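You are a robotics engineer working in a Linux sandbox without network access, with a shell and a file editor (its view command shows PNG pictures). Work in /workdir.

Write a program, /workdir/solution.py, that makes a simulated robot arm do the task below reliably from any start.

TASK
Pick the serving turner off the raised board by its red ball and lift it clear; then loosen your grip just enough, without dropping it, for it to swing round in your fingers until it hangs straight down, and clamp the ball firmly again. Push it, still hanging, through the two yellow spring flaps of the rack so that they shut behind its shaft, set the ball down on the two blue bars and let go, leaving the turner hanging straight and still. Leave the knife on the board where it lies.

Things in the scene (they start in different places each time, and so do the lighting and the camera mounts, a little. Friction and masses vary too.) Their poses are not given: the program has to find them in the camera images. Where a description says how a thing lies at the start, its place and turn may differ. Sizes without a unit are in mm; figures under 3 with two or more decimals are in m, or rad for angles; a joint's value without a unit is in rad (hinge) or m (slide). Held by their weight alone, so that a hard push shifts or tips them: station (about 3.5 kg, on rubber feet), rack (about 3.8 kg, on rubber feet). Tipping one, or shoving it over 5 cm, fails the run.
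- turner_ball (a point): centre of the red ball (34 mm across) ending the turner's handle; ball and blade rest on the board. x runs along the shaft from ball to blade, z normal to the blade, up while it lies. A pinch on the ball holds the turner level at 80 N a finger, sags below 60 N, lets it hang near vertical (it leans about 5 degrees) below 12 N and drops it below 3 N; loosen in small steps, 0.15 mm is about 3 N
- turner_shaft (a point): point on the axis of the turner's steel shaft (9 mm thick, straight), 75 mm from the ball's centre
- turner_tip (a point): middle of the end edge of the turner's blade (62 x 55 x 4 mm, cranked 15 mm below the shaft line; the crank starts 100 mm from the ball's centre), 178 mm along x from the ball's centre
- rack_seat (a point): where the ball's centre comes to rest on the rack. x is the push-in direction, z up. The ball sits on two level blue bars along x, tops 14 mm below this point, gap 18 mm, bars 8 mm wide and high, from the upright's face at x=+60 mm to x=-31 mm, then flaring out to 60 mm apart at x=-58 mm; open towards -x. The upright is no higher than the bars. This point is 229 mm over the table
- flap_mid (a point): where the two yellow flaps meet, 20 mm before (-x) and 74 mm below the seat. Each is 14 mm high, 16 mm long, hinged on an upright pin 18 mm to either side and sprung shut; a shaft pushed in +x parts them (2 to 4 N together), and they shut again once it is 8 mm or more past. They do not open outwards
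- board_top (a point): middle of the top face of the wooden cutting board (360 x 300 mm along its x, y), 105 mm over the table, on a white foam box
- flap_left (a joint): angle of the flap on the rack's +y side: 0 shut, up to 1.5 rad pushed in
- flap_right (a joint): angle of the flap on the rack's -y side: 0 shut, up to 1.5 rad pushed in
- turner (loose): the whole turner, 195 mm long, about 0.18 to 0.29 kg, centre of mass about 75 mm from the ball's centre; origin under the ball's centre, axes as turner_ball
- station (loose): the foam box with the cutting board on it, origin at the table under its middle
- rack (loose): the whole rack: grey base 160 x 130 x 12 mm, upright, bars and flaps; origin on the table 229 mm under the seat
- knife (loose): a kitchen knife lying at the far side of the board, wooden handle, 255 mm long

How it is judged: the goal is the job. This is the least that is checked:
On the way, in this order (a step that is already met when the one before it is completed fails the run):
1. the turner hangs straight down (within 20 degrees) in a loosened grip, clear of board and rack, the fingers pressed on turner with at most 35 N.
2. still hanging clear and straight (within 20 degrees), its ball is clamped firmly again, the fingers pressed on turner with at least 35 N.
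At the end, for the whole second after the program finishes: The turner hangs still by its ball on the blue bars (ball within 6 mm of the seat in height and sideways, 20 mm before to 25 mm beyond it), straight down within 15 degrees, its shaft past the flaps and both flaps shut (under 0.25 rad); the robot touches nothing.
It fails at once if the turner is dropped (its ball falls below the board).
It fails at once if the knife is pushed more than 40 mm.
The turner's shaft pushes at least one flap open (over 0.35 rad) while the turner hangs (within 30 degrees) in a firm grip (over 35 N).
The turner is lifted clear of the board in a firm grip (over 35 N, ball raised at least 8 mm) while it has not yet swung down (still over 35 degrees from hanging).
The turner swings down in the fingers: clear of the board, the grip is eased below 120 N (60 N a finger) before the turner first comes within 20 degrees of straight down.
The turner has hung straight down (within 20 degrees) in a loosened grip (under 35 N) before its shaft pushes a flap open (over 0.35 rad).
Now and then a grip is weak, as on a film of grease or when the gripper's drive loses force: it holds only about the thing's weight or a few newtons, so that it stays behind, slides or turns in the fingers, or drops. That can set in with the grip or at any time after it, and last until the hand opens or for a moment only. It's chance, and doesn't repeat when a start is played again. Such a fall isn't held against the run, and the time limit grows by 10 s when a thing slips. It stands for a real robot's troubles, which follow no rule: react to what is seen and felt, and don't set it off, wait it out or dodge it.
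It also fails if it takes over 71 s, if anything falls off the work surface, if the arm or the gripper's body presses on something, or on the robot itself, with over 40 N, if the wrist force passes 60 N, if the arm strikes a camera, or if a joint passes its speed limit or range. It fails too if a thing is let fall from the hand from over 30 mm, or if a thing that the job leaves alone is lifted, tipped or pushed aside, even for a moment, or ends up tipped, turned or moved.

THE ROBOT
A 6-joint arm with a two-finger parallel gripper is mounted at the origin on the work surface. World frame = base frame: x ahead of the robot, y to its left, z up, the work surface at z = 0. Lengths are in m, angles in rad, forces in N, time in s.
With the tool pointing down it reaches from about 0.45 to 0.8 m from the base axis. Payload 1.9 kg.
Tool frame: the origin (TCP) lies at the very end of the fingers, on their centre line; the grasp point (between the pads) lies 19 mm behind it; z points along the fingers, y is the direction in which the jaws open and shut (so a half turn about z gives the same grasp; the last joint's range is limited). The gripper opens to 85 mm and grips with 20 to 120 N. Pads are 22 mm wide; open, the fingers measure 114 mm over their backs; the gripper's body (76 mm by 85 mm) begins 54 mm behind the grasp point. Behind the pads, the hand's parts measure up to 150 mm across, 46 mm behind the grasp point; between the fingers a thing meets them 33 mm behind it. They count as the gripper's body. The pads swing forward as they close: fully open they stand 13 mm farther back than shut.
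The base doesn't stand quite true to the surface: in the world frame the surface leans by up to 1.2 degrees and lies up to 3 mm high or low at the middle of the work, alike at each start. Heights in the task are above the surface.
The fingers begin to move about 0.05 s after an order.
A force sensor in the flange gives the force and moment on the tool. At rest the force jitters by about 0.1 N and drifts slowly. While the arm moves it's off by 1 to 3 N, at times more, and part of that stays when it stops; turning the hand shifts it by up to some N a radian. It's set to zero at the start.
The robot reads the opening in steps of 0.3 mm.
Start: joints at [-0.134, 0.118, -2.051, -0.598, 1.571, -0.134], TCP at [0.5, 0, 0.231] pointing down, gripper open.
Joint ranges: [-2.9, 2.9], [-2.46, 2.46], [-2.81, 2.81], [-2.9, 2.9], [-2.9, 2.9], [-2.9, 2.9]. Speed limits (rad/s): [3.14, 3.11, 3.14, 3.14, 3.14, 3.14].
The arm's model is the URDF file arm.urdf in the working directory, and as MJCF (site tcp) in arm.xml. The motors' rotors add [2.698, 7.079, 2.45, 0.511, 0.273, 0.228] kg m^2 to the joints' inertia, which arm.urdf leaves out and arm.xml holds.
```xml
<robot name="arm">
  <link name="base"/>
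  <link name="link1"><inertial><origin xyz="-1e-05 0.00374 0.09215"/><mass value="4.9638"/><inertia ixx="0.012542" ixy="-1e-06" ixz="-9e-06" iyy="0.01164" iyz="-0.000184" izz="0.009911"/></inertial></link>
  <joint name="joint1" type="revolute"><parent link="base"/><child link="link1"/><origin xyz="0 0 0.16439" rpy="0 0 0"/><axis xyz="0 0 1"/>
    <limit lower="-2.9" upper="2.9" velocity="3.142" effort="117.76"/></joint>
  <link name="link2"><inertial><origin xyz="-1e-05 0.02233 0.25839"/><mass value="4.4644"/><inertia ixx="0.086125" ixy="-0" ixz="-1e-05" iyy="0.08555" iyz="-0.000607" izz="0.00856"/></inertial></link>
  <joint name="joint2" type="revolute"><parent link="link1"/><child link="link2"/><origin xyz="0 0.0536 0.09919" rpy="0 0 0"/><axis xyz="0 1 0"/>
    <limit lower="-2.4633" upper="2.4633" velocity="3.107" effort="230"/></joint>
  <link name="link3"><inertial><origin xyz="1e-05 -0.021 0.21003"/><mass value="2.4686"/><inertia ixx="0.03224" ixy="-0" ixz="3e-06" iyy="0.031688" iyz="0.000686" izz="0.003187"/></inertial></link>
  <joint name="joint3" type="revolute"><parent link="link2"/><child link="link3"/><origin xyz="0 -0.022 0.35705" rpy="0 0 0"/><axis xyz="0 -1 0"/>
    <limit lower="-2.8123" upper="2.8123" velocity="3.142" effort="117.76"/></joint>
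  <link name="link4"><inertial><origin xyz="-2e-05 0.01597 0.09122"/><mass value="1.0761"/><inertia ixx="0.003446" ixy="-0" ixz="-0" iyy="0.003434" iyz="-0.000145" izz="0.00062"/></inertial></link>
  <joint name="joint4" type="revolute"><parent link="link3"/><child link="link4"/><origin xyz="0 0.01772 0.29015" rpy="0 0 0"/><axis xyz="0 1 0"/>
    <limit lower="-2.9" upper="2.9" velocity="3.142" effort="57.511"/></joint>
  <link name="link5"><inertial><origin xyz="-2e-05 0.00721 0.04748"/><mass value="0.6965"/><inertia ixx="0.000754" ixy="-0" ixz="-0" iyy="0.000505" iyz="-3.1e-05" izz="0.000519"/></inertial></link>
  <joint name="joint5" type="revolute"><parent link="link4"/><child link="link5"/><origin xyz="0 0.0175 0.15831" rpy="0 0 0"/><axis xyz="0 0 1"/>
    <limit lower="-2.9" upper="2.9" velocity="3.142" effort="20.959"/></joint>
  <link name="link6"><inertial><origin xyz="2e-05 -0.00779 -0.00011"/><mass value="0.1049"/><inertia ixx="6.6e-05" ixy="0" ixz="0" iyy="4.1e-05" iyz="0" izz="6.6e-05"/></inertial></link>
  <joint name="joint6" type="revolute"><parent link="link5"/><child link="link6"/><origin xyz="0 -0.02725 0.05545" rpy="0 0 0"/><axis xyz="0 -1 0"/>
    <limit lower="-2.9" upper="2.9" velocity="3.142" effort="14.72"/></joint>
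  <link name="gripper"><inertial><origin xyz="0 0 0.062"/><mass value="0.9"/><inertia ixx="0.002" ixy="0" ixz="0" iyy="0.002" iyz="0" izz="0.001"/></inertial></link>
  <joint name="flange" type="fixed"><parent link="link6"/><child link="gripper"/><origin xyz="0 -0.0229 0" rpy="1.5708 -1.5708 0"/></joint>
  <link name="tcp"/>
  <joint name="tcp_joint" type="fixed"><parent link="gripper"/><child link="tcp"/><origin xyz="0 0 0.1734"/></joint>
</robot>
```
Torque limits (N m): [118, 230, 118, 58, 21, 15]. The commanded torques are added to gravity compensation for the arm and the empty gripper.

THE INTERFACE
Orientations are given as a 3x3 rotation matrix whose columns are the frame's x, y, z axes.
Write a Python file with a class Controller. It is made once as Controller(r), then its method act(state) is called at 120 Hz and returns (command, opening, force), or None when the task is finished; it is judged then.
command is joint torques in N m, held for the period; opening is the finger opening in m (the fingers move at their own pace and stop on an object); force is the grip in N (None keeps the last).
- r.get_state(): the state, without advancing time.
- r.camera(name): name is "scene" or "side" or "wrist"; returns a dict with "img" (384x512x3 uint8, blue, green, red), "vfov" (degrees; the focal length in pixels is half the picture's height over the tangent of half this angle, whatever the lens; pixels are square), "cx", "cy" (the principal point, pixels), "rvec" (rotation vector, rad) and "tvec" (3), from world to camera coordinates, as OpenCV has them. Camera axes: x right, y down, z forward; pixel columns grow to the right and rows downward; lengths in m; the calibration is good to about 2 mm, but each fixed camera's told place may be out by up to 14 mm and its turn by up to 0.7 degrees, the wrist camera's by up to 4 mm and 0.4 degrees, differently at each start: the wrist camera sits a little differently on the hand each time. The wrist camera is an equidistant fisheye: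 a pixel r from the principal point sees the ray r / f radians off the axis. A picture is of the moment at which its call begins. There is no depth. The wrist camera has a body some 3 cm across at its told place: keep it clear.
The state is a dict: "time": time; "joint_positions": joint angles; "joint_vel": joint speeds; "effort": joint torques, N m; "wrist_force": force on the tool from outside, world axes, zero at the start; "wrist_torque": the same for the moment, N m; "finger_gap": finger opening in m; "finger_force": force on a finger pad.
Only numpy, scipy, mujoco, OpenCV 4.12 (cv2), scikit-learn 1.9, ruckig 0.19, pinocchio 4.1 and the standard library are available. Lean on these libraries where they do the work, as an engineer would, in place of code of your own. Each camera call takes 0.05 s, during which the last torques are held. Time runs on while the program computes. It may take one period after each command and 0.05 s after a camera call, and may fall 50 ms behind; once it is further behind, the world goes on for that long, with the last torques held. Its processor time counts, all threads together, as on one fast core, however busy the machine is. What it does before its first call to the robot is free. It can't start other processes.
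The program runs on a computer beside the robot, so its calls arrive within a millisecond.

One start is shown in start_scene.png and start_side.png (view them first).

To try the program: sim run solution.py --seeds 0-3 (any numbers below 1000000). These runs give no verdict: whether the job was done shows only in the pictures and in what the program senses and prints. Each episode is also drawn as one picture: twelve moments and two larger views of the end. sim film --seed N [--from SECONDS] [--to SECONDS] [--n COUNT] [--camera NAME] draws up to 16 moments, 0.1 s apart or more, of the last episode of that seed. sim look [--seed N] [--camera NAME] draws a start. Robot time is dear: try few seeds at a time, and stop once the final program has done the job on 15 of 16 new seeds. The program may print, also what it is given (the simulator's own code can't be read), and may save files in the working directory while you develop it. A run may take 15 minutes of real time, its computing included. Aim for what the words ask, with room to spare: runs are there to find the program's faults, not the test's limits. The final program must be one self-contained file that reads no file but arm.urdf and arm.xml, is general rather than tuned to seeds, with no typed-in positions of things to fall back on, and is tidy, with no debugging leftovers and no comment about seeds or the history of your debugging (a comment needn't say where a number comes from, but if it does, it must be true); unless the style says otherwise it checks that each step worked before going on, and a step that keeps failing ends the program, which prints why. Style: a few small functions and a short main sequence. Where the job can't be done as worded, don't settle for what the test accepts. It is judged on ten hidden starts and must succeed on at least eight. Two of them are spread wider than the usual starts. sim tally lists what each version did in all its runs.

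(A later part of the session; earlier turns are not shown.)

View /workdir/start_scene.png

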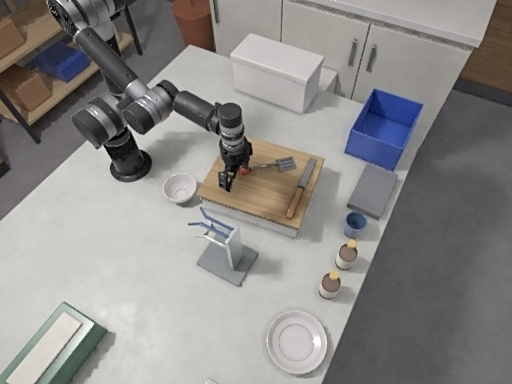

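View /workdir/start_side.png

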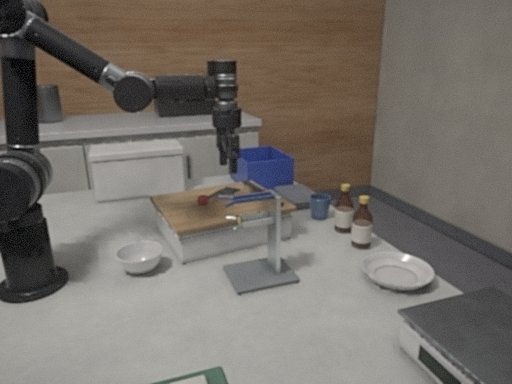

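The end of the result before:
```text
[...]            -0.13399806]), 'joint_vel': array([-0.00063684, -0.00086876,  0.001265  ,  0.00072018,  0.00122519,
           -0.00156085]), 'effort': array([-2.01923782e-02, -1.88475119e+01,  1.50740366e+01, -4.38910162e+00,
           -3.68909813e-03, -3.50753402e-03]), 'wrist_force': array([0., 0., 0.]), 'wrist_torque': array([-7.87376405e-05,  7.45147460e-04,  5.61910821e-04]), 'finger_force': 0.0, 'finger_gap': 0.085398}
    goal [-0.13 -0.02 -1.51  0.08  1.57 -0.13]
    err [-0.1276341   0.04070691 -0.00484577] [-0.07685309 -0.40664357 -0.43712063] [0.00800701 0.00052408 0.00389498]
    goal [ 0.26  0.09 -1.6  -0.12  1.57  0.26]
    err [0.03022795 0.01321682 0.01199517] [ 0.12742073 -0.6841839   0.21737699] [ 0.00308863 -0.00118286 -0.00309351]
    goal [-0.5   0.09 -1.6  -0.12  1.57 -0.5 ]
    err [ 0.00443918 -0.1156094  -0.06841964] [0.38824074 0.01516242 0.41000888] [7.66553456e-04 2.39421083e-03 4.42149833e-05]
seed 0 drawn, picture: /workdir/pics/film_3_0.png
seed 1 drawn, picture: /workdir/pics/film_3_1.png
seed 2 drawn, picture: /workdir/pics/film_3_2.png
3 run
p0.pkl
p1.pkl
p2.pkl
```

```bash
cd /workdir; cat > v.py <<'EOF'
import pickle,numpy as np,cv2
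np.set_printoptions(precision=4,suppress=True)
rows=[]
for k in range(3):
    shots,log=pickle.load(open(f'data/p{k}.pkl','rb'))
    for n,c,st,(p,R) in shots[:4]:
        Rc=cv2.Rodrigues(np.array(c['rvec']))[0]; C=-Rc.T@c['tvec']
        print(n,c['vfov'],c['cx'],c['cy'],C, list(c.keys()))
        if n=='wrist': print(R.T@(C-p), R.T@Rc.T)
    rows.append(np.hstack([s[1]['img'] for s in shots if s[0]=='wrist'][1:]))
    q=np.array([l[1] for l in log]); qd=np.array([l[3] for l in log]); print(np.abs(q-qd).max(0))
cv2.imwrite('pics/a.png',np.vstack(rows))
EOF
python3 v.py
```

View /workdir/pics/a.png

```text
scene 56.33817811825642 260.3101464197138 195.03149428132258 [ 0.839  -0.547   1.0622] ['img', 'vfov', 'cx', 'cy', 'rvec', 'tvec']
side 51.21938064530073 251.1014923207817 187.35436520703982 [ 0.2261 -0.9887  0.5103] ['img', 'vfov', 'cx', 'cy', 'rvec', 'tvec']
wrist 65.70646984690485 257.13637749287676 189.88563670049214 [0.5742 0.0157 0.3729] ['img', 'vfov', 'cx', 'cy', 'rvec', 'tvec']
[ 0.0742 -0.0156 -0.1423] [[ 0.0006 -0.9556 -0.2945]
 [ 1.      0.0007 -0.0002]
 [ 0.0004 -0.2945  0.9556]]
wrist 65.70646984690485 257.13637749287676 189.88563670049214 [0.5744 0.0157 0.5622] ['img', 'vfov', 'cx', 'cy', 'rvec', 'tvec']
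[ 0.0742 -0.0156 -0.1423] [[ 0.0006 -0.9556 -0.2945]
 [ 1.      0.0007 -0.0002]
 [ 0.0004 -0.2945  0.9556]]
[0.0035 0.0024 0.0031 0.0099 0.0005 0.0068]
scene 56.33817811825642 260.3101464197138 195.03149428132258 [ 0.8324 -0.5281  1.1082] ['img', 'vfov', 'cx', 'cy', 'rvec', 'tvec']
side 51.21938064530073 251.1014923207817 187.35436520703982 [ 0.2265 -1.0021  0.4949] ['img', 'vfov', 'cx', 'cy', 'rvec', 'tvec']
wrist 65.70646984690485 257.13637749287676 189.88563670049214 [0.5742 0.0157 0.3729] ['img', 'vfov', 'cx', 'cy', 'rvec', 'tvec']
[ 0.0742 -0.0156 -0.1422] [[ 0.0006 -0.9556 -0.2945]
 [ 1.      0.0007 -0.0002]
 [ 0.0004 -0.2945  0.9556]]
wrist 65.70646984690485 257.13637749287676 189.88563670049214 [0.5743 0.0157 0.5622] ['img', 'vfov', 'cx', 'cy', 'rvec', 'tvec']
[ 0.0742 -0.0156 -0.1422] [[ 0.0006 -0.9556 -0.2945]
 [ 1.      0.0007 -0.0002]
 [ 0.0004 -0.2945  0.9556]]
[0.0035 0.0022 0.0032 0.0099 0.0005 0.0068]
scene 56.33817811825642 260.3101464197138 195.03149428132258 [ 0.8493 -0.5154  1.0862] ['img', 'vfov', 'cx', 'cy', 'rvec', 'tvec']
side 51.21938064530073 251.1014923207817 187.35436520703982 [ 0.2244 -0.9799  0.5335] ['img', 'vfov', 'cx', 'cy', 'rvec', 'tvec']
wrist 65.70646984690485 257.13637749287676 189.88563670049214 [0.5742 0.0157 0.373 ] ['img', 'vfov', 'cx', 'cy', 'rvec', 'tvec']
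[ 0.0742 -0.0156 -0.1423] [[ 0.0006 -0.9556 -0.2945]
 [ 1.      0.0007 -0.0002]
 [ 0.0004 -0.2945  0.9556]]
wrist 65.70646984690485 257.13637749287676 189.88563670049214 [0.5744 0.0157 0.5621] ['img', 'vfov', 'cx', 'cy', 'rvec', 'tvec']
[ 0.0742 -0.0156 -0.1423] [[ 0.0006 -0.9556 -0.2945]
 [ 1.      0.0007 -0.0002]
 [ 0.0004 -0.2945  0.9556]]
[0.0036 0.0024 0.0032 0.0098 0.0005 0.0068]
```

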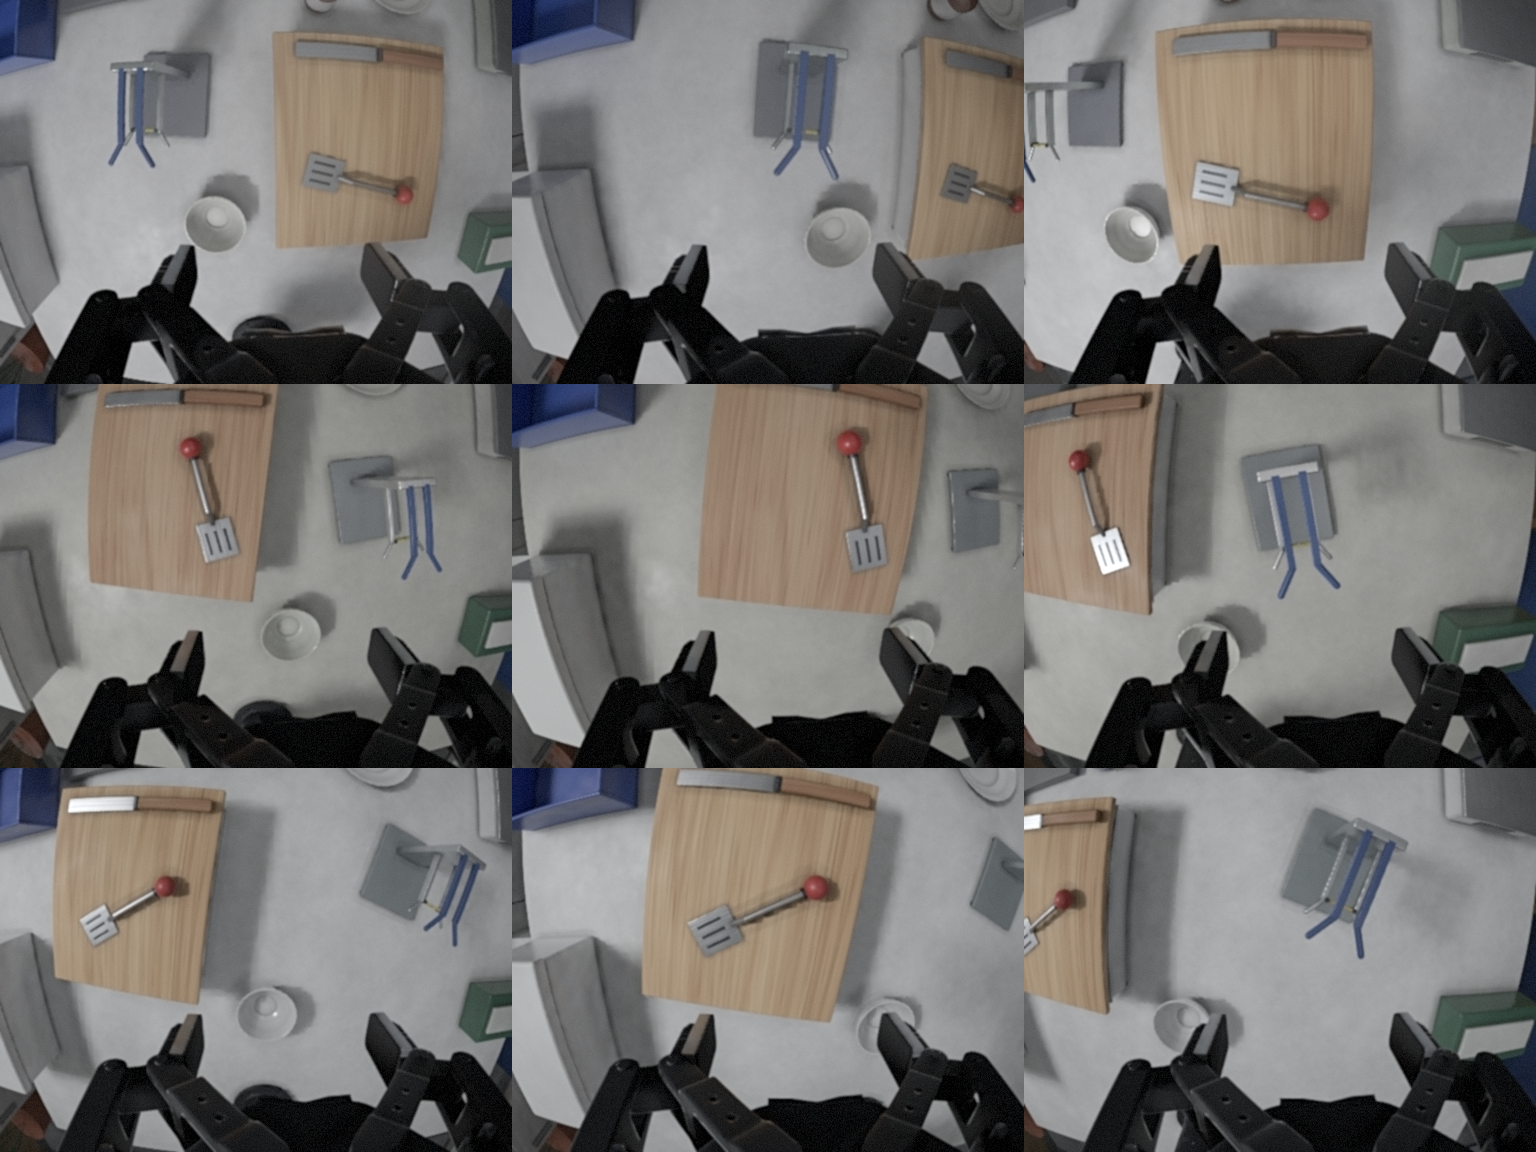

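```bash
cd /workdir; cat > v.py <<'EOF'
import pickle,numpy as np,cv2,mujoco
np.set_printoptions(precision=4,suppress=True,linewidth=150)
shots,log=pickle.load(open(f'data/p1.pkl','rb'))
t,q,v,qd,vd,tau,F,T,ad=[np.array([l[i] for l in log]) for i in range(9)]
m=mujoco.MjModel.from_xml_path('arm.xml'); m.opt.gravity[:]=0; d=mujoco.MjData(m)
for i in range(0,260,10):
    d.qpos[:]=q[i];d.qvel[:]=v[i];d.qacc[:]=ad[i];mujoco.mj_inverse(m,d)
    print(round(t[i],3),(qd-q)[i,1:4]*1000,vd[i,1:4],(tau[i]-d.qfrc_inverse)[1:4],F[i],T[i])
w=[s[1]['img'] for s in shots if s[0]=='wrist']
cv2.imwrite('pics/a.png',np.hstack([cv2.resize(w[2][30:220,280:430],None,fx=4,fy=4,interpolation=0),cv2.resize(w[3][40:230,190:340],None,fx=4,fy=4,interpolation=0)]))
EOF
python3 v.py; python3 -c "import matplotlib; print(matplotlib.__version__)"
```

View /workdir/pics/a.png

```text
0.0 [0. 0. 0.] [0. 0. 0.] [0.1911 0.2747 0.0079] [0. 0. 0.] [-0.     -0.0004  0.0003]
0.233 [-0.078   0.3006  0.3753] [-0.0039  0.0151  0.019 ] [-1.755   2.3221  0.4376] [-0.0748 -0.0296 -0.0852] [-0.0012  0.0072 -0.0002]
0.317 [-0.9451  2.0396  4.5483] [-0.0202  0.0791  0.0994] [-11.5116   6.0718   3.1427] [-0.4583 -0.1511 -0.0818] [-0.0081  0.0206  0.0059]
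0.4 [-1.3245  2.0511  6.5684] [-0.045   0.1758  0.2208] [-10.4646   5.7065   3.2903] [-0.5636  0.0811 -0.2466] [-0.0077  0.0106  0.0061]
0.483 [-0.941   1.3659  4.7496] [-0.0738  0.2883  0.3621] [-10.1842   6.285    3.124 ] [ 0.0393 -0.0897 -1.1575] [-0.0009  0.0105  0.0013]
0.567 [-0.4408  0.8298  2.7124] [-0.103   0.4026  0.5056] [-10.8939   6.8636   3.2366] [-0.2789  0.6079 -2.1623] [-0.0046  0.0122  0.0014]
0.65 [-0.1151  0.5044  1.4451] [-0.1295  0.5063  0.6359] [-10.5513   6.7614   3.4072] [-0.4082  1.0375 -0.5922] [ 0.0075  0.007  -0.0011]
0.733 [-0.0248  0.3555  0.8761] [-0.1511  0.5904  0.7415] [-10.8332   7.3147   3.5557] [-0.6763 -0.2538 -1.1122] [ 0.0079 -0.0128 -0.0043]
0.817 [-0.0099  0.313   0.7195] [-0.1658  0.648   0.8138] [-10.2492   7.44     3.7488] [-1.1916 -0.0486 -0.1927] [ 0.0032 -0.0111 -0.0017]
0.9 [0.0196 0.2381 0.5331] [-0.1725  0.6744  0.8469] [-10.5592   7.5005   3.7212] [-0.4024 -0.3916 -0.8767] [ 0.0015 -0.007   0.0022]
0.983 [0.0201 0.1385 0.2989] [-0.1708  0.6677  0.8386] [-10.9383   7.7576   3.689 ] [-0.4328 -0.4034 -1.2988] [-0.0045 -0.013   0.0026]
1.067 [0.0438 0.0345 0.069 ] [-0.1608  0.6285  0.7893] [-10.6313   7.4029   3.6543] [-0.0719  1.131  -0.2446] [-0.0088 -0.0074 -0.0024]
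1.15 [ 0.1045 -0.1279 -0.2576] [-0.1432  0.5597  0.7029] [-9.593   7.1557  3.5752] [ 0.5489  0.074  -0.324 ] [-0.0105 -0.0076  0.0031]
1.233 [ 0.0727 -0.2552 -0.576 ] [-0.1194  0.4668  0.5862] [-10.8261   6.5907   3.389 ] [-0.0693  0.1176 -0.3773] [-0.0146  0.0063 -0.0066]
1.317 [ 0.0515 -0.3036 -0.7528] [-0.0915  0.3574  0.4489] [-10.127    6.6307   3.2211] [-0.9917  0.2307 -0.546 ] [0.003  0.0106 0.0003]
1.4 [ 0.0844 -0.436  -0.9835] [-0.062   0.2424  0.3044] [-9.7477  6.3261  2.9919] [ 0.0388  1.166  -0.5207] [ 0.0133  0.0037 -0.002 ]
1.483 [ 0.0547 -0.4611 -1.0812] [-0.0344  0.1344  0.1687] [-10.1072   5.5143   2.877 ] [-0.1855  0.1906  0.1092] [-0.0085  0.0105 -0.0006]
1.567 [ 0.0459 -0.4264 -1.01  ] [-0.0124  0.0485  0.0609] [-10.1819   5.2523   2.8044] [-0.4238  0.0781 -0.2244] [-0.0033  0.0147  0.0042]
1.65 [ 0.088  -0.3396 -0.8233] [-0.0007  0.0029  0.0036] [-9.0626  5.1065  2.726 ] [ 0.1172  0.5298 -0.3972] [ 0.0015 -0.008  -0.0055]
1.733 [ 0.0784 -0.3239 -0.7956] [-0.  0.  0.] [-8.8908  4.8477  2.49  ] [ 0.0219  0.2123 -0.7548] [ 0.0067 -0.0006 -0.0068]
1.817 [ 0.0807 -0.3247 -0.7928] [-0.  0.  0.] [-9.7367  4.8696  2.2546] [ 0.2531  0.1275 -0.7116] [ 0.0021 -0.0035 -0.0015]
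1.9 [ 0.079  -0.3238 -0.7941] [-0.  0.  0.] [-8.1033  4.4028  2.2782] [ 0.2943  0.4724 -0.6523] [ 0.0047 -0.0039  0.0031]
1.983 [ 0.0804 -0.3244 -0.7946] [-0.  0.  0.] [-8.1325  3.9841  2.1172] [ 0.2581  0.0316 -0.7457] [-0.003  -0.0081 -0.0013]
2.067 [ 0.0781 -0.3237 -0.7949] [-0.  0.  0.] [-7.8292  3.8309  1.9684] [ 0.3392  0.0887 -0.7515] [-0.0004 -0.0055 -0.0016]
2.3 [ 0.1023 -0.3432 -0.8372] [ 0.0016 -0.0013 -0.003 ] [-7.154   3.2724  1.8184] [ 0.0794  0.304  -0.7554] [-0.0015 -0.001  -0.0001]
2.383 [ 0.6444 -0.7804 -1.8214] [ 0.0131 -0.0105 -0.0236] [1.2602 0.1741 0.9486] [ 0.0841 -0.3892 -0.9077] [-0.0367 -0.0089  0.0004]
Traceback (most recent call last):
  File "<string>", line 1, in <module>
    import matplotlib; print(matplotlib.__version__)
    ^^^^^^^^^^^^^^^^^
ModuleNotFoundError: No module named 'matplotlib'
```

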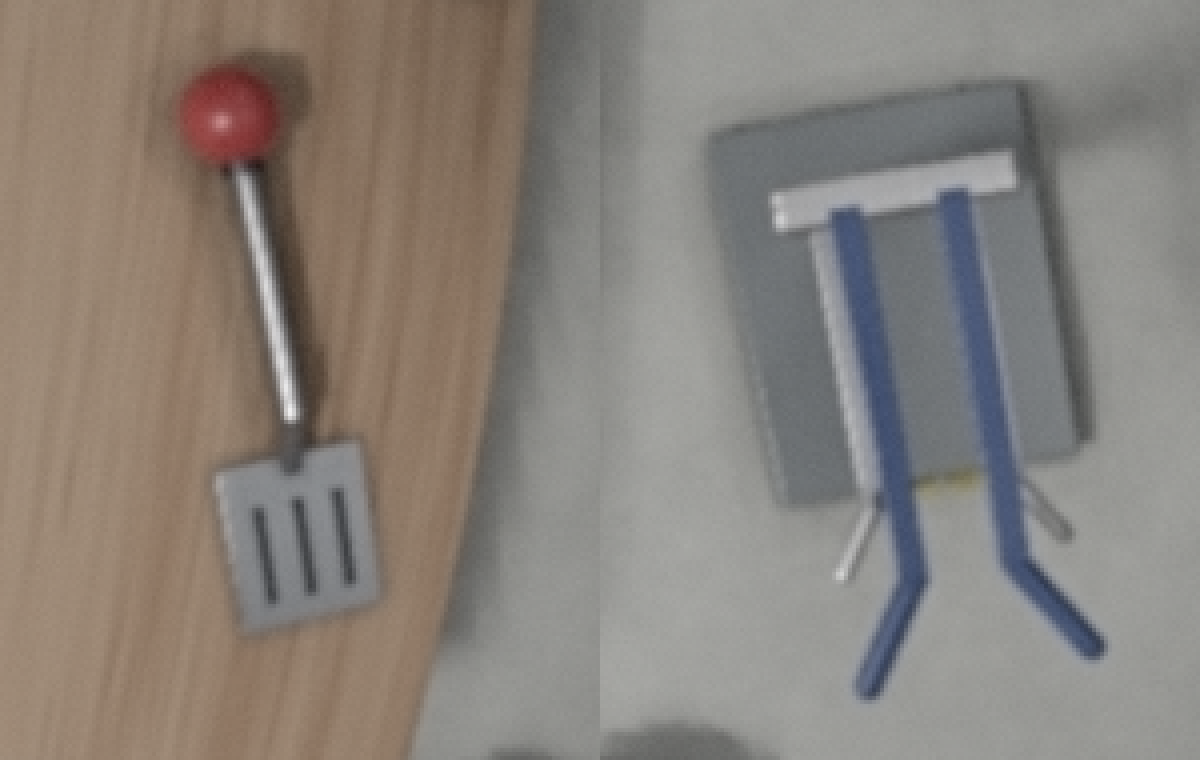

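```bash
cd /workdir; cat > v.py <<'EOF'
import pickle,numpy as np,cv2,mujoco
np.set_printoptions(precision=3,suppress=True,linewidth=150)
m=mujoco.MjModel.from_xml_path('arm.xml'); m.opt.gravity[:]=0; d=mujoco.MjData(m)
for k in range(3):
    shots,log=pickle.load(open(f'data/p{k}.pkl','rb'))
    t,q,v,qd,vd,tau,F,T,ad=[np.array([l[i] for l in log]) for i in range(9)]
    R=[]
    for i in range(len(t)):
        d.qpos[:]=q[i];d.qvel[:]=v[i];d.qacc[:]=ad[i];mujoco.mj_inverse(m,d); R.append(tau[i]-d.qfrc_inverse)
    R=np.array(R)
    for j in range(6):
        s=np.abs(vd[:,j])>0.03
        if s.sum()>10: print(k,j,np.linalg.lstsq(np.c_[np.sign(vd[s,j]),vd[s,j]],R[s,j],rcond=None)[0])
w=[s[1]['img'] for s in shots if s[0]=='wrist']
for k in range(3):
    shots,log=pickle.load(open(f'data/p{k}.pkl','rb'))
    im=[s[1]['img'] for s in shots if s[0]=='wrist'][1].astype(np.float32)
    b,g,r=cv2.split(cv2.GaussianBlur(im,(0,0),0.7)); s=b+g+r+30
    o=np.hstack([np.clip((r-g)/s*500,0,255),np.clip((b-r)/s*700,0,255),np.clip((r-b)/s*700,0,255)]); out=o if k==0 else np.vstack([out,o])
cv2.imwrite('pics/a.png',out)
EOF
python3 v.py
```

View /workdir/pics/a.png

```text
0 0 [6.032 3.602]
0 1 [10.129  1.834]
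0 2 [5.271 3.477]
0 3 [2.515 1.518]
0 5 [0.708 0.428]
1 0 [6.035 3.598]
1 1 [9.955 3.177]
1 2 [5.271 3.476]
1 3 [2.515 1.519]
1 5 [0.708 0.427]
2 0 [6.03  3.607]
2 1 [10.075  2.256]
2 2 [5.275 3.469]
2 3 [2.523 1.504]
2 5 [0.709 0.426]
[ WARN:0@0.245] global loadsave.cpp:1063 imwrite_ Unsupported depth image for selected encoder is fallbacked to CV_8U.
```

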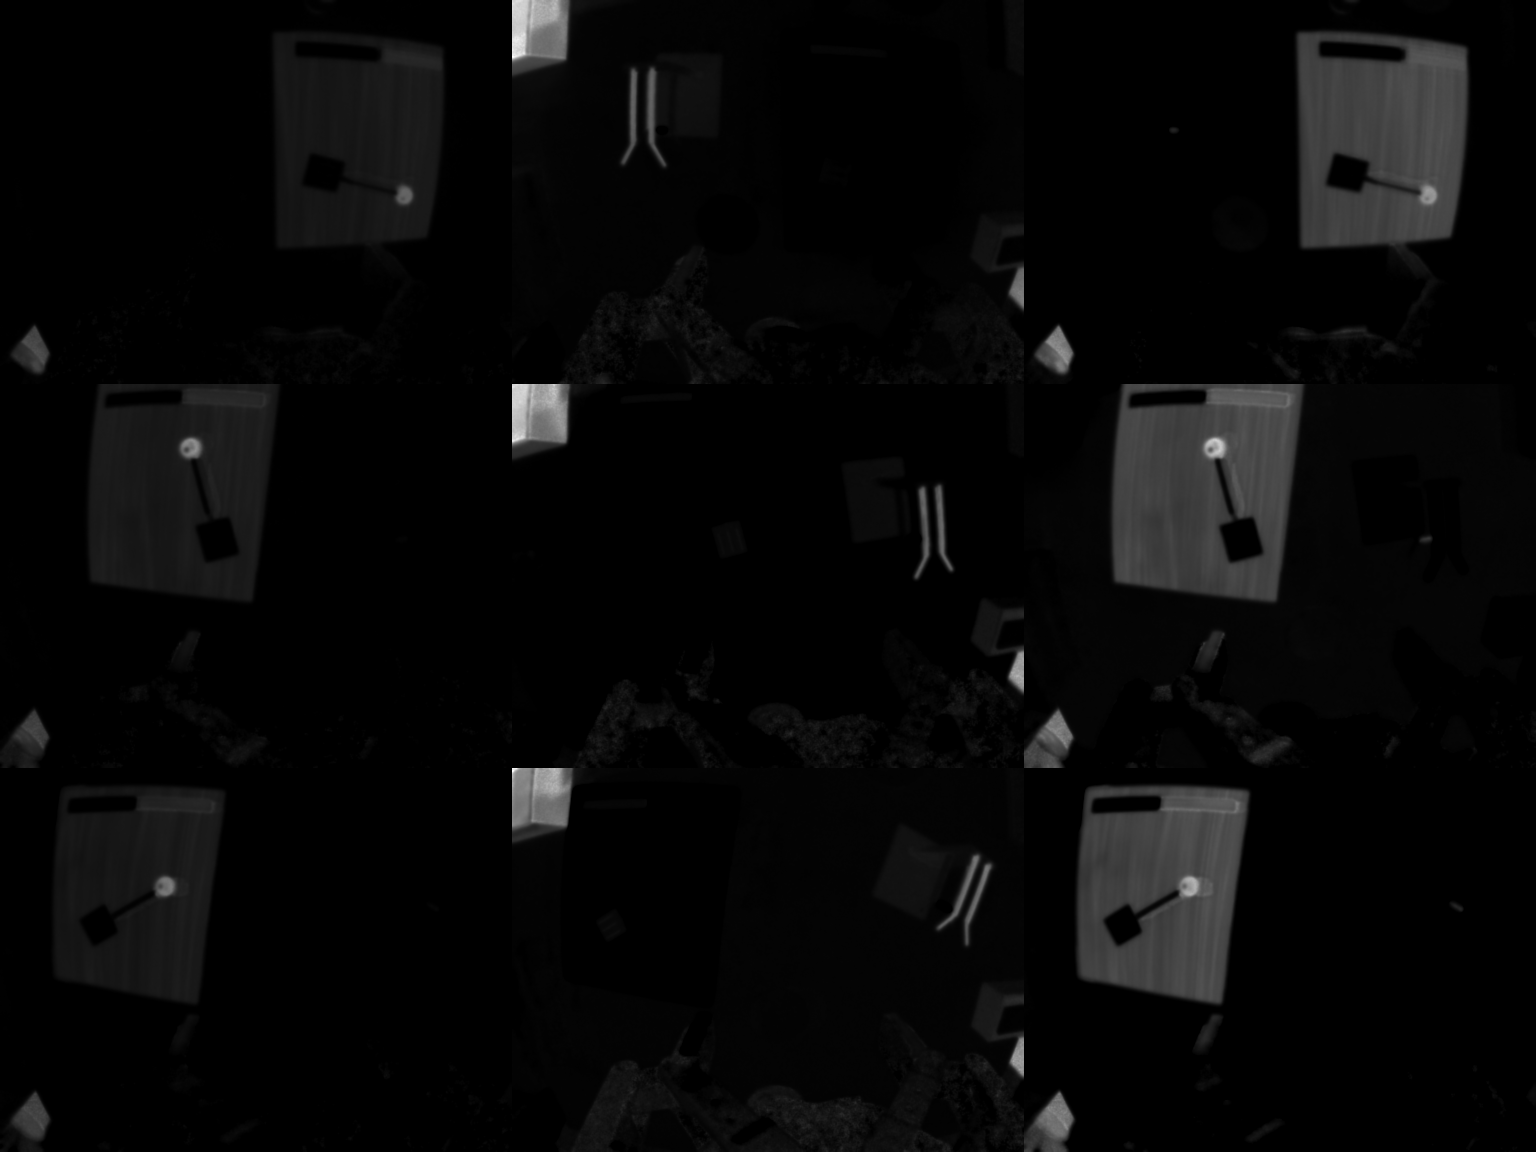

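```bash
cd /workdir; cat > solution.py <<'EOF'
"""Pick a serving turner by its ball, let it swing down in the fingers, hang it on the rack.

The steps are generators that yield once per control period. A hand pose is
(x, y, z, yaw, tilt): the TCP, the heading of the tool's x axis, and a turn about its y axis.
"""
from collections import deque

import cv2
import mujoco
import numpy as np
from scipy.optimize import least_squares
from scipy.spatial.transform import Rotation

DT = 1 / 120
UP = np.array([0.0, 0.0, 1.0])

BALL_RADIUS = 0.017
TURNER_LENGTH = 0.178       # ball centre to blade tip
SEAT_HEIGHT = 0.229
BAR_DROP = 0.018            # bars' centre lines below the seat
BAR_X = np.array([-0.058, -0.031, 0.060])   # centre line of the +y bar in the seat's frame
BAR_Y = np.array([0.030, 0.013, 0.013])

OPEN = 0.085
FIRM = 120.0
LOOSE = 8.0
GRIP_DEPTH = 0.008          # TCP beyond the ball's centre: the finger ends must clear the bars
TRAVEL_HEIGHT = 0.30


class Failure(Exception):
    """A step did not work."""


def wrap(angle):
    return (angle + np.pi) % (2 * np.pi) - np.pi


def heading(angle):
    return np.array([np.cos(angle), np.sin(angle), 0.0])


def hand_rotation(yaw, tilt=0.0):
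    return Rotation.from_euler("ZXY", [yaw, np.pi, tilt]).as_matrix()


def facing(point, distance, yaw, tilt=0.0):
    """The hand pose that points at `point` from `distance` away."""
    return np.r_[point - distance * hand_rotation(yaw, tilt)[:, 2], yaw, tilt]


def bearing(point):
    return np.arctan2(point[1], point[0])


def nearest_yaw(axis, point):
    """Of the two yaws along `axis`, the one that turns the last joint least at `point`."""
    return bearing(point) + wrap(2 * (axis - bearing(point))) / 2


# ---------------------------------------------------------------- arm

class Arm:
    """Computed-torque tracking of a hand pose."""
    BANDWIDTH = 32.0
    COULOMB = np.array([6.0, 10.0, 5.3, 2.5, 0.8, 0.7])
    VISCOUS = np.array([3.6, 2.5, 3.5, 1.5, 0.4, 0.4])

    def __init__(self, q):
        self.model = mujoco.MjModel.from_xml_path("arm.xml")
        self.model.opt.gravity[:] = 0
        self.data = mujoco.MjData(self.model)
        self.q = np.array(q)
        self.integral = np.zeros(6)

    def forward(self, q):
        self.data.qpos[:] = q
        mujoco.mj_kinematics(self.model, self.data)
        return self.data.site_xpos[0].copy(), self.data.site_xmat[0].reshape(3, 3).copy()

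    def inverse(self, pose, q):
        goal, jac = hand_rotation(*pose[3:]), np.zeros((6, 6))
        for _ in range(40):
            p, rot = self.forward(q)
            error = np.r_[pose[:3] - p, cv2.Rodrigues(goal @ rot.T)[0].ravel()]
            if np.abs(error).max() < 1e-5 and np.all(np.abs(q) < self.model.jnt_range[:, 1] - 0.05):
                return q
            mujoco.mj_comPos(self.model, self.data)
            mujoco.mj_jacSite(self.model, self.data, jac[:3], jac[3:], 0)
            q = q + np.linalg.solve(jac.T @ jac + 1e-7 * np.eye(6), jac.T @ error)
        raise Failure(f"the hand cannot reach {pose.round(3)}")

    def torque(self, state, speed, acceleration):
        w = self.BANDWIDTH
        error = self.q - state["joint_positions"]
        self.integral = np.clip(self.integral + 0.25 * w ** 3 * error * DT, -8, 8)
        self.data.qpos[:] = state["joint_positions"]
        self.data.qvel[:] = state["joint_vel"]
        self.data.qacc[:] = (acceleration + w * w * error + self.integral
                             + 1.7 * w * (speed - state["joint_vel"]))
        mujoco.mj_inverse(self.model, self.data)
        friction = 0.9 * self.COULOMB * np.tanh(speed / 0.004) + self.VISCOUS * speed
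        return self.data.qfrc_inverse + friction


# ---------------------------------------------------------------- vision

class View:
    """A wrist-camera picture. `mount` corrects the told pose: shift and turn in camera axes."""

    def __init__(self, shot):
        self.focal = shot["img"].shape[0] / 2 / np.tan(np.radians(shot["vfov"]) / 2)
        self.centre = np.array([shot["cx"], shot["cy"]])
        self.axes = Rotation.from_rotvec(shot["rvec"]).as_matrix().T
        self.origin = -self.axes @ shot["tvec"]
        b, g, r = cv2.split(cv2.GaussianBlur(shot["img"].astype(np.float32), (0, 0), 0.7))
        self.light = b + g + r + 30
        self.red, self.blue = (r - g) / self.light, (b - r) / self.light

    def pose(self, mount):
        return self.origin + self.axes @ mount[:3], self.axes @ cv2.Rodrigues(mount[3:])[0]

    def rays(self, pixels):
        """Unit rays in camera axes."""
        offset = (pixels - self.centre) / self.focal
        angle = np.linalg.norm(offset, axis=-1, keepdims=True)
        return np.concatenate([offset * np.sinc(angle / np.pi), np.cos(angle)], axis=-1)

    def sample(self, image, points, mount):
        """Values of `image` at a 2-D array of world points."""
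        origin, axes = self.pose(mount)
        local = (points - origin) @ axes
        off_axis = np.hypot(local[..., 0], local[..., 1]) + 1e-9
        scale = self.focal * np.arctan2(off_axis, local[..., 2]) / off_axis
        pixels = self.centre + local[..., :2] * scale[..., None]
        return cv2.remap(image, pixels.astype(np.float32), None, cv2.INTER_LINEAR)


def spot_ball(view):
    """The ball's centre in camera axes, from the cone round its outline, or None."""
    best, best_area = None, 0
    _, _, boxes, _ = cv2.connectedComponentsWithStats((view.red > 0.21).astype(np.uint8))
    for x, y, w, h, area in boxes[1:]:
        if area < max(80, best_area) or max(w, h) > 100 or min(x, y) < 3:
            continue
        patch = cv2.resize(view.red[y - 3:y + h + 3, x - 3:x + w + 3], None, fx=4, fy=4)
        outlines, _ = cv2.findContours((patch > 0.21).astype(np.uint8), cv2.RETR_EXTERNAL,
                                       cv2.CHAIN_APPROX_NONE)
        rays = view.rays((max(outlines, key=cv2.contourArea)[:, 0] - 1.5) / 4 + [x - 3, y - 3])
        keep = np.ones(len(rays), bool)
        for _ in range(8):
            axis = np.linalg.lstsq(rays[keep], np.ones(keep.sum()), rcond=None)[0]
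            axis /= np.linalg.norm(axis)
            angles = np.arccos(rays @ axis)
            radius = np.median(angles[keep])
            outside = (angles - radius) * view.focal
            keep = outside > min(-0.4, np.percentile(outside[keep], 12))
        centre = axis * BALL_RADIUS / np.sin(radius)
        position = view.origin + view.axes @ centre
        is_round = np.mean(np.abs(outside) < 0.8) > 0.45 and outside.max() < 3
        if is_round and -0.06 < position[2] and 0.25 < np.hypot(*position[:2]) < 0.95:
            best, best_area = centre, area
    return best


def fit_ball(sightings, mount, calibrate=False):
    """Triangulate the ball from (view, spot) pairs, fitting the camera mount too if asked."""
    def residuals(x):
        out = [x[3:] / np.repeat([0.0025, 0.004], 3)]
        for view, spot in sightings:
            origin, axes = view.pose(x[3:] if calibrate else mount)
            local = (x[:3] - origin) @ axes
            out.append((local / np.linalg.norm(local) - spot / np.linalg.norm(spot)) / 0.0008)
            out.append([(np.linalg.norm(local) / np.linalg.norm(spot) - 1) / 0.05])
        return np.concatenate(out)

    view, spot = sightings[-1]
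    fit = least_squares(residuals, np.r_[view.origin + view.axes @ spot, np.zeros(6)], method="lm")
    if np.abs(fit.fun).max() > 8:
        raise Failure("the pictures of the ball disagree")
    return fit.x[:3], fit.x[3:] if calibrate else mount


def shaft_heading(views, ball, mount):
    """The direction from the ball in which a thin strip differs from both its flanks."""
    angles = np.radians(np.arange(0, 360, 0.5))
    along = np.stack([np.cos(angles), np.sin(angles), 0 * angles], axis=1)[:, None]
    line = ball + along * np.linspace(0.028, 0.095, 16)[:, None]
    across = np.cross(UP, along)
    score = np.zeros(len(angles))
    for view in views:
        colour = np.dstack([view.blue, 0.04 * np.log(view.light)])
        strips = [view.sample(colour, line + offset * across, mount)
                  for offset in (-0.009, 0.009, -0.0025, 0, 0.0025)]
        contrast = [np.mean([np.linalg.norm(strip - flank, axis=2) for strip in strips[2:]], axis=0)
                    for flank in strips[:2]]
        score += np.median(np.minimum(*contrast), axis=1)
    peak = angles[np.argmax(score)]
    offsets = wrap(angles - peak)
    weight = np.maximum(score - 0.6 * score.max(), 0) * (np.abs(offsets) < 0.15)
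    return peak + np.average(offsets, weights=weight)


def rack_coordinates(points, rack):
    """World points in the seat's frame; rack is (x, y, z, yaw)."""
    forward = heading(rack[3])
    return (points - rack[:3]) @ np.stack([forward, np.cross(UP, forward), UP], axis=1)


def off_bars(local):
    """Signed level distance of points in the seat's frame from the nearer bar's centre line."""
    x, y = local[..., 0], np.abs(local[..., 1])
    slope = (BAR_Y[1] - BAR_Y[0]) / (BAR_X[1] - BAR_X[0])
    return np.minimum(y - BAR_Y[1], (y - BAR_Y[1] - slope * (x - BAR_X[1])) / np.hypot(1, slope))


def spot_rack(view, mount):
    """Rough (x, y, z, yaw) of the seat by matching the bars in a plan view, or None."""
    def grid(xs, ys, z):
        return np.dstack([*np.meshgrid(xs, ys, indexing="ij"), np.full((len(xs), len(ys)), z)])

    plan = grid(np.arange(0.25, 0.95, 0.003), np.arange(-0.6, 0.6, 0.003), SEAT_HEIGHT - BAR_DROP)
    blue = view.sample((view.blue > 0.11).astype(np.float32), plan, mount)
    window = grid(*[np.arange(-25, 26) * 0.003] * 2, 0.0)
    best, best_score = None, 0.35
    for yaw in np.radians(np.arange(-180, 180, 6)):
        local = rack_coordinates(window, np.r_[0, 0, 0, yaw])
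        distance = np.abs(off_bars(local))
        bars = (distance < 0.004) & (local[..., 0] > BAR_X[0]) & (local[..., 0] < BAR_X[2])
        around = (distance > 0.008) & (distance < 0.016)
        match = cv2.filter2D(blue, -1, (bars / bars.sum() - around / around.sum()).astype(np.float32))
        if match.max() > best_score:
            best_score = match.max()
            best = np.r_[plan[np.unravel_index(match.argmax(), match.shape)][:2], SEAT_HEIGHT, yaw]
        yield
    return best


def fit_rack(views, rack, mount):
    """Refine the seat's pose so that the rays of the blue pixels meet the bars."""
    origins, rays = [], []
    for view in views:
        origin, axes = view.pose(mount)
        rays.append(view.rays(np.argwhere(view.blue > 0.11)[:, ::-1]) @ axes.T)
        origins.append(np.broadcast_to(origin, rays[-1].shape))
    origins, rays = np.concatenate(origins), np.concatenate(rays)

    def hits(x, chosen):
        reach = (x[2] - BAR_DROP - origins[chosen, 2]) / rays[chosen, 2]
        return rack_coordinates(origins[chosen] + reach[:, None] * rays[chosen], x), reach

    def residuals(x, chosen):
        local, reach = hits(x, chosen)
        return off_bars(local) / reach

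    for gate in (0.02, 0.009):
        local, _ = hits(rack, slice(None))
        chosen = np.flatnonzero((np.abs(off_bars(local)) < gate)
                                & (np.abs(local[:, 0]) < BAR_X[2] + gate / 2))
        if len(chosen) < 600:
            raise Failure("too little of the rack's bars is seen")
        fit = least_squares(residuals, rack, args=(chosen[::3],), method="lm")
        rack = fit.x
    if np.std(fit.fun) > 0.018 or abs(rack[2] - SEAT_HEIGHT) > 0.02:
        raise Failure("the pictures of the rack disagree")
    return rack


# ---------------------------------------------------------------- controller

class Controller:
    def __init__(self, r):
        self.r = r
        self.state = r.get_state()
        self.arm = Arm(self.state["joint_positions"])
        self.pose = np.r_[self.arm.forward(self.arm.q)[0], 0.0, 0.0]
        self.speed, self.acceleration = np.zeros(6), np.zeros(6)
        self.opening, self.force = OPEN, FIRM
        self.readings = deque(maxlen=24)
        self.mount = np.zeros(6)
        self.steps = self.main()

    def act(self, state):
        self.state = state
        self.readings.append(np.r_[state["wrist_force"], state["wrist_torque"], state["finger_force"]])
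        self.speed, self.acceleration = np.zeros(6), np.zeros(6)
        try:
            next(self.steps)
        except StopIteration:
            return None
        except Failure as failure:
            print("Stopped:", failure)
            return None
        return self.arm.torque(state, self.speed, self.acceleration), self.opening, self.force

    def felt(self, count=24):
        """Recent mean of wrist force (3), wrist moment (3) and finger force."""
        return np.mean(list(self.readings)[-count:], axis=0)

    def wait(self, seconds):
        end = self.state["time"] + seconds
        while self.state["time"] < end:
            yield

    def move(self, goal, speed=0.4, until=lambda: False):
        """Go straight to a hand pose, unless `until` stops it. Returns whether it arrived."""
        start, step = self.pose, goal - self.pose
        length, turn = np.linalg.norm(step[:3]), max(abs(step[3]), 2 * abs(step[4]))
        duration = max(1.9 * length / speed, 1.7 * length ** 0.5, turn / 1.15, 0.7 * turn ** 0.5, 0.2)

        def at(t):
            u = np.clip(t / duration, 0, 1)
            return start + step * u ** 3 * (10 - 15 * u + 6 * u * u)

        began, t = self.state["time"], 0.0
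        while t < duration:
            if until():
                return False
            t = self.state["time"] - began
            self.pose = at(t)
            q0 = self.arm.q = self.arm.inverse(self.pose, self.arm.q)
            q1 = self.arm.inverse(at(t + 2 * DT), q0)
            q2 = self.arm.inverse(at(t + 4 * DT), q1)
            self.acceleration = (q2 - 2 * q1 + q0) / (2 * DT) ** 2
            self.speed = (q1 - q0) / (2 * DT) - self.acceleration * DT
            yield
        return True

    def look(self, pose=None):
        if pose is not None:
            yield from self.move(pose, 0.6)
            yield from self.wait(0.12)
        view = View(self.r.camera("wrist"))
        yield
        return view

    def survey(self):
        sighting = rack = None
        for x, y in ((0.56, 0), (0.54, 0.2), (0.54, -0.2)):
            view = yield from self.look(np.array([x, y, 0.45, 0, 0]))
            spot = spot_ball(view)
            if spot is not None:
                sighting = view, spot
            if rack is None:
                rack = yield from spot_rack(view, self.mount)
            if sighting and rack is not None:
                return sighting, rack
        raise Failure("the ball or the rack is not in sight")

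    def main(self):
        sighting, rack = yield from self.survey()
        rack_views = []
        for turn, tilt in ((-1.0, -0.15), (0, 0), (1.0, -0.15)):
            rack_views.append((yield from self.look(facing(rack[:3], 0.08, bearing(rack) + turn, tilt))))
        sightings = [sighting]
        ball = sighting[0].origin + sighting[0].axes @ sighting[1]
        for turn, tilt in ((1.5, 0.45), (1.5, -0.3), (-1.5, -0.3), (-1.5, 0.45)):
            view = yield from self.look(facing(ball, 0.19, bearing(ball) + turn, tilt))
            sightings.append((view, spot_ball(view)))
            ball, _ = fit_ball(sightings, self.mount, True)
        ball, self.mount = fit_ball(sightings, self.mount, True)
        print(ball, self.mount)
        shaft = shaft_heading([v for v, _ in sightings], ball, self.mount)
        yaw = nearest_yaw(shaft, ball)
        yield from self.move(facing(ball, 0.17, yaw))
        view = yield from self.look(facing(ball, 0.04, yaw))
        sightings.append((view, spot_ball(view)))
        ball, self.mount = fit_ball(sightings, self.mount, True)
        yield
        rack = fit_rack(rack_views, rack, self.mount)
        print(self.state["time"], ball, self.mount, shaft, yaw, rack)
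        yield from self.move(facing(ball, -GRIP_DEPTH, yaw), 0.1)
        self.opening = 0.0
        yield from self.wait(1.2)
        print("grip", self.state["time"], self.state["finger_gap"], self.felt())
        yield from self.look()
        yield from self.move(facing(ball, 0.02, yaw), 0.1)
        yield from self.wait(0.3)
        print("lift", self.state["time"], self.felt())
        yield from self.move(facing(ball, 0.2, yaw), 0.3)
        yield from self.wait(0.3)
        print("up", self.state["time"], self.felt())
        yield from self.look()
        self.opening = self.state["finger_gap"] - 0.007
        while self.felt(6)[6] > LOOSE:
            self.opening += 0.00015 if self.felt(6)[6] > 20 else 0.00005
            yield from self.wait(0.1)
        yield from self.wait(1.0)
        print("loose", self.state["time"], self.felt())
        yield from self.look()
        self.opening = 0.0
        yield from self.wait(0.6)
        print("firm", self.state["time"], self.felt())
        yield from self.look()
        yaw = nearest_yaw(rack[3], rack)
        forward = heading(rack[3])
        entry = rack[:3] - 0.085 * forward
        yield from self.move(facing(entry, self.pose[2] - entry[2], yaw))
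        yield from self.move(facing(entry, 0.004 - GRIP_DEPTH, yaw), 0.2)
        yield from self.wait(0.3)
        print("entry", self.state["time"], self.felt())
        yield from self.look()
        yield from self.move(facing(rack[:3] + 0.012 * forward, 0.004 - GRIP_DEPTH, yaw), 0.06)
        yield from self.wait(0.3)
        print("pushed", self.state["time"], self.felt())
        yield from self.look()
        rest = self.felt()[2]
        yield from self.move(self.pose - [0, 0, 0.008, 0, 0], 0.008, lambda: self.felt(4)[2] > rest + 3)
        yield from self.wait(0.3)
        print("down", self.state["time"], self.felt(), self.pose[2] + GRIP_DEPTH - rack[2])
        self.opening = self.state["finger_gap"] - 0.002
        while self.felt(6)[6] > 0.5:
            self.opening += 0.00015 if self.felt(6)[6] > 20 else 0.00004
            yield from self.wait(0.1)
        self.opening = 0.06
        yield from self.wait(0.5)
        yield from self.move(self.pose + [0, 0, 0.05, 0, 0], 0.2)
        for i in range(12):
            view = yield from self.look()
            o, a = view.pose(self.mount)
            print(self.state["time"], rack_coordinates(o + a @ spot_ball(view), rack) * 1000)
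            yield from self.wait(0.05)
EOF
cat > hook.py <<'EOF'

import pickle as _pk, time as _tm, traceback as _tb
np.set_printoptions(precision=4, suppress=True, linewidth=160)
_Base = Controller
class _R:
    def __init__(s, r): s.r = r; s.shots = []
    def get_state(s): return s.r.get_state()
    def camera(s, n):
        c = s.r.camera(n); s.shots.append((s.c.state['time'], c, s.c.pose.copy(), s.c.state)); return c
class Controller(_Base):
    def __init__(s, r):
        w = _R(r); w.c = s; s.log = []
        super().__init__(w)
    def act(s, st):
        t0 = _tm.process_time()
        try: out = super().act(st)
        except Exception: print(_tb.format_exc()); out = None
        s.log.append(np.r_[st['time'], s.pose, st['wrist_force'], st['wrist_torque'], st['finger_force'], st['finger_gap'], s.opening, s.force, st['joint_positions'], s.arm.q, _tm.process_time() - t0])
        if out is None or (st['time'] > 70 and not hasattr(s, 'saved')):
            s.saved = 1
            name = 'data/r%d.pkl' % (_tm.time() * 1000 % 1e8); print('LOG', name)
            _pk.dump((s.r.shots, np.array(s.log)), open(name, 'wb'))
        return out
EOF
cat > v.py <<'EOF'
import pickle,numpy as np,time
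from solution import *
np.set_printoptions(precision=4,suppress=True,linewidth=150)
def run(g):
    try:
        while 1: next(g)
    except StopIteration as e: return e.value
for k in range(3):
    shots,log=pickle.load(open(f'data/p{k}.pkl','rb'))
    vs=[View(s[1]) for s in shots if s[0]=='wrist']; z=np.zeros(6)
    S=[(v,spot_ball(v)) for v in vs]
    for v,s in S: print(None if s is None else v.origin+v.axes@s)
    t=time.time(); b,m=fit_ball([s for s in S if s[1] is not None],z,True); print(b,m,time.time()-t)
    t=time.time(); print(np.degrees([shaft_heading([v],b,m) for v,s in S[1:] if s is not None]),time.time()-t)
    t=time.time(); r=run(spot_rack(vs[1],z)); print(r,time.time()-t); t=time.time(); print(fit_rack(vs,r,m),time.time()-t)
EOF
python3 v.py
```

```text
None
None
None
None
Traceback (most recent call last):
  File "/workdir/v.py", line 13, in <module>
    t=time.time(); b,m=fit_ball([s for s in S if s[1] is not None],z,True); print(b,m,time.time()-t)
                       ~~~~~~~~^^^^^^^^^^^^^^^^^^^^^^^^^^^^^^^^^^^^^^^^^^^
  File "/workdir/solution.py", line 177, in fit_ball
    view, spot = sightings[-1]
                 ~~~~~~~~~^^^^
IndexError: list index out of range
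```

```bash
cd /workdir; sed 's/        if is_round and/        print(x,y,w,h,area,np.mean(np.abs(outside) < 0.8),outside.max(),position)\n        if is_round and/' solution.py > t.py; sed -i 's/from solution/from t/' v.py; python3 v.py 2>&1 | head -20; sed -i 's/from t /from solution /' v.py; python3 -c "
from t import *
import pickle
shots,log=pickle.load(open('data/p1.pkl','rb'))
v=View([s[1] for s in shots if s[0]=='wrist'][2]); print((v.red[58,320:355]*100).astype(int))"
```

```text
286 202 16 15 92 0.6136363636363636 0.4024672453066088 [ 0.321  -0.2706 -0.1617]
None
None
None
None
Traceback (most recent call last):
  File "/workdir/v.py", line 13, in <module>
    t=time.time(); b,m=fit_ball([s for s in S if s[1] is not None],z,True); print(b,m,time.time()-t)
                       ~~~~~~~~^^^^^^^^^^^^^^^^^^^^^^^^^^^^^^^^^^^^^^^^^^^
  File "/workdir/t.py", line 178, in fit_ball
    view, spot = sightings[-1]
                 ~~~~~~~~~^^^^
IndexError: list index out of range
[ 6  6  7  9 13 17 20 23 24 25 24 23 21 19 17 16 17 19 21 22 22 22 23 24
 26 27 27 26 22 17 13 10  8  7  6]
```

```bash
cd /workdir; sed -i 's|self.red, self.blue = (r - g) / self.light|self.red, self.blue = (r - g - np.abs(g - b)) / self.light|; s/> 0.21)/> RED)/; s/blue > 0.11/blue > BLUE/; s/^TRAVEL_HEIGHT = 0.30/TRAVEL_HEIGHT = 0.30\nRED, BLUE = 0.10, 0.11/' solution.py; python3 v.py; python3 -c "
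from solution import *
import pickle
shots,log=pickle.load(open('data/p1.pkl','rb'))
V=[s[1] for s in shots if s[0]=='wrist']
v=View(V[2]); print((v.red[58,320:355]*100).astype(int)); print((v.red[25,340:400]*100).astype(int)); print((View(V[3]).blue[130,240:300]*100).astype(int))"
```

```text
[ 0.4151 -0.2585  0.0956]
[ 0.4067 -0.2714  0.054 ]
[ 0.4073 -0.3036  0.0625]
[ 0.4109 -0.24    0.0745]
[ 0.4295 -0.2331  0.1197] [-0.      0.     -0.      0.003  -0.0023  0.0019] 0.006538867950439453
[77.0561 76.8545 77.7173] 0.01661086082458496
[0.58   0.174  0.229  3.0369] 0.26713061332702637
[0.5904 0.1725 0.2298 3.0769] 0.015269279479980469
[0.634  0.1149 0.1175]
[0.6341 0.1175 0.1071]
[0.633  0.1126 0.119 ]
[0.6345 0.1253 0.1084]
[0.6335 0.1119 0.1225] [-0.      0.     -0.      0.0029  0.0034  0.0019] 0.009204626083374023
[193.1446 193.627  192.1277] 0.02282118797302246
[ 0.526  -0.201   0.229   0.2094] 0.27249717712402344
[ 0.523  -0.2041  0.227   0.1815] 0.008331537246704102
[0.5502 0.1561 0.1225]
[0.5494 0.1639 0.0986]
[0.5496 0.1548 0.1102]
[0.5491 0.1844 0.0884]
[0.5492 0.1578 0.1212] [-0.     -0.     -0.     -0.003  -0.0027 -0.0023] 0.010848283767700195
[113.2087 113.8623 112.664 ] 0.02469491958618164
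[ 0.553  -0.261   0.229  -0.3142] 0.37392306327819824
[ 0.5506 -0.2598  0.2266 -0.3615] 0.010565996170043945
[ 1  2  3  6  9 14 18 21 23 24 24 23 21 19 17 16 17 19 21 22 22 22 23 24
 26 27 27 24 20 15 10  6  4  2  1]
[0 0 0 0 0 0 0 0 0 0 0 0 0 0 0 0 0 1 1 1 0 0 0 1 1 1 1 0 0 0 0 0 0 0 0 0 0
 0 1 1 1 1 1 1 1 1 1 1 1 0 0 0 1 1 1 1 1 1 1 1]
[ 1  1  1  1  1  1  1  1  0  0  0  1  2  3  6  9 13 15 15 15 13 11  8  5
  3  2  2  1  1  1  1  1  1  1  1  1  1  2  2  3  5  7  9 12 14 14 14 12
  9  6  4  2  2  1  1  1  1  1  1  1]
```

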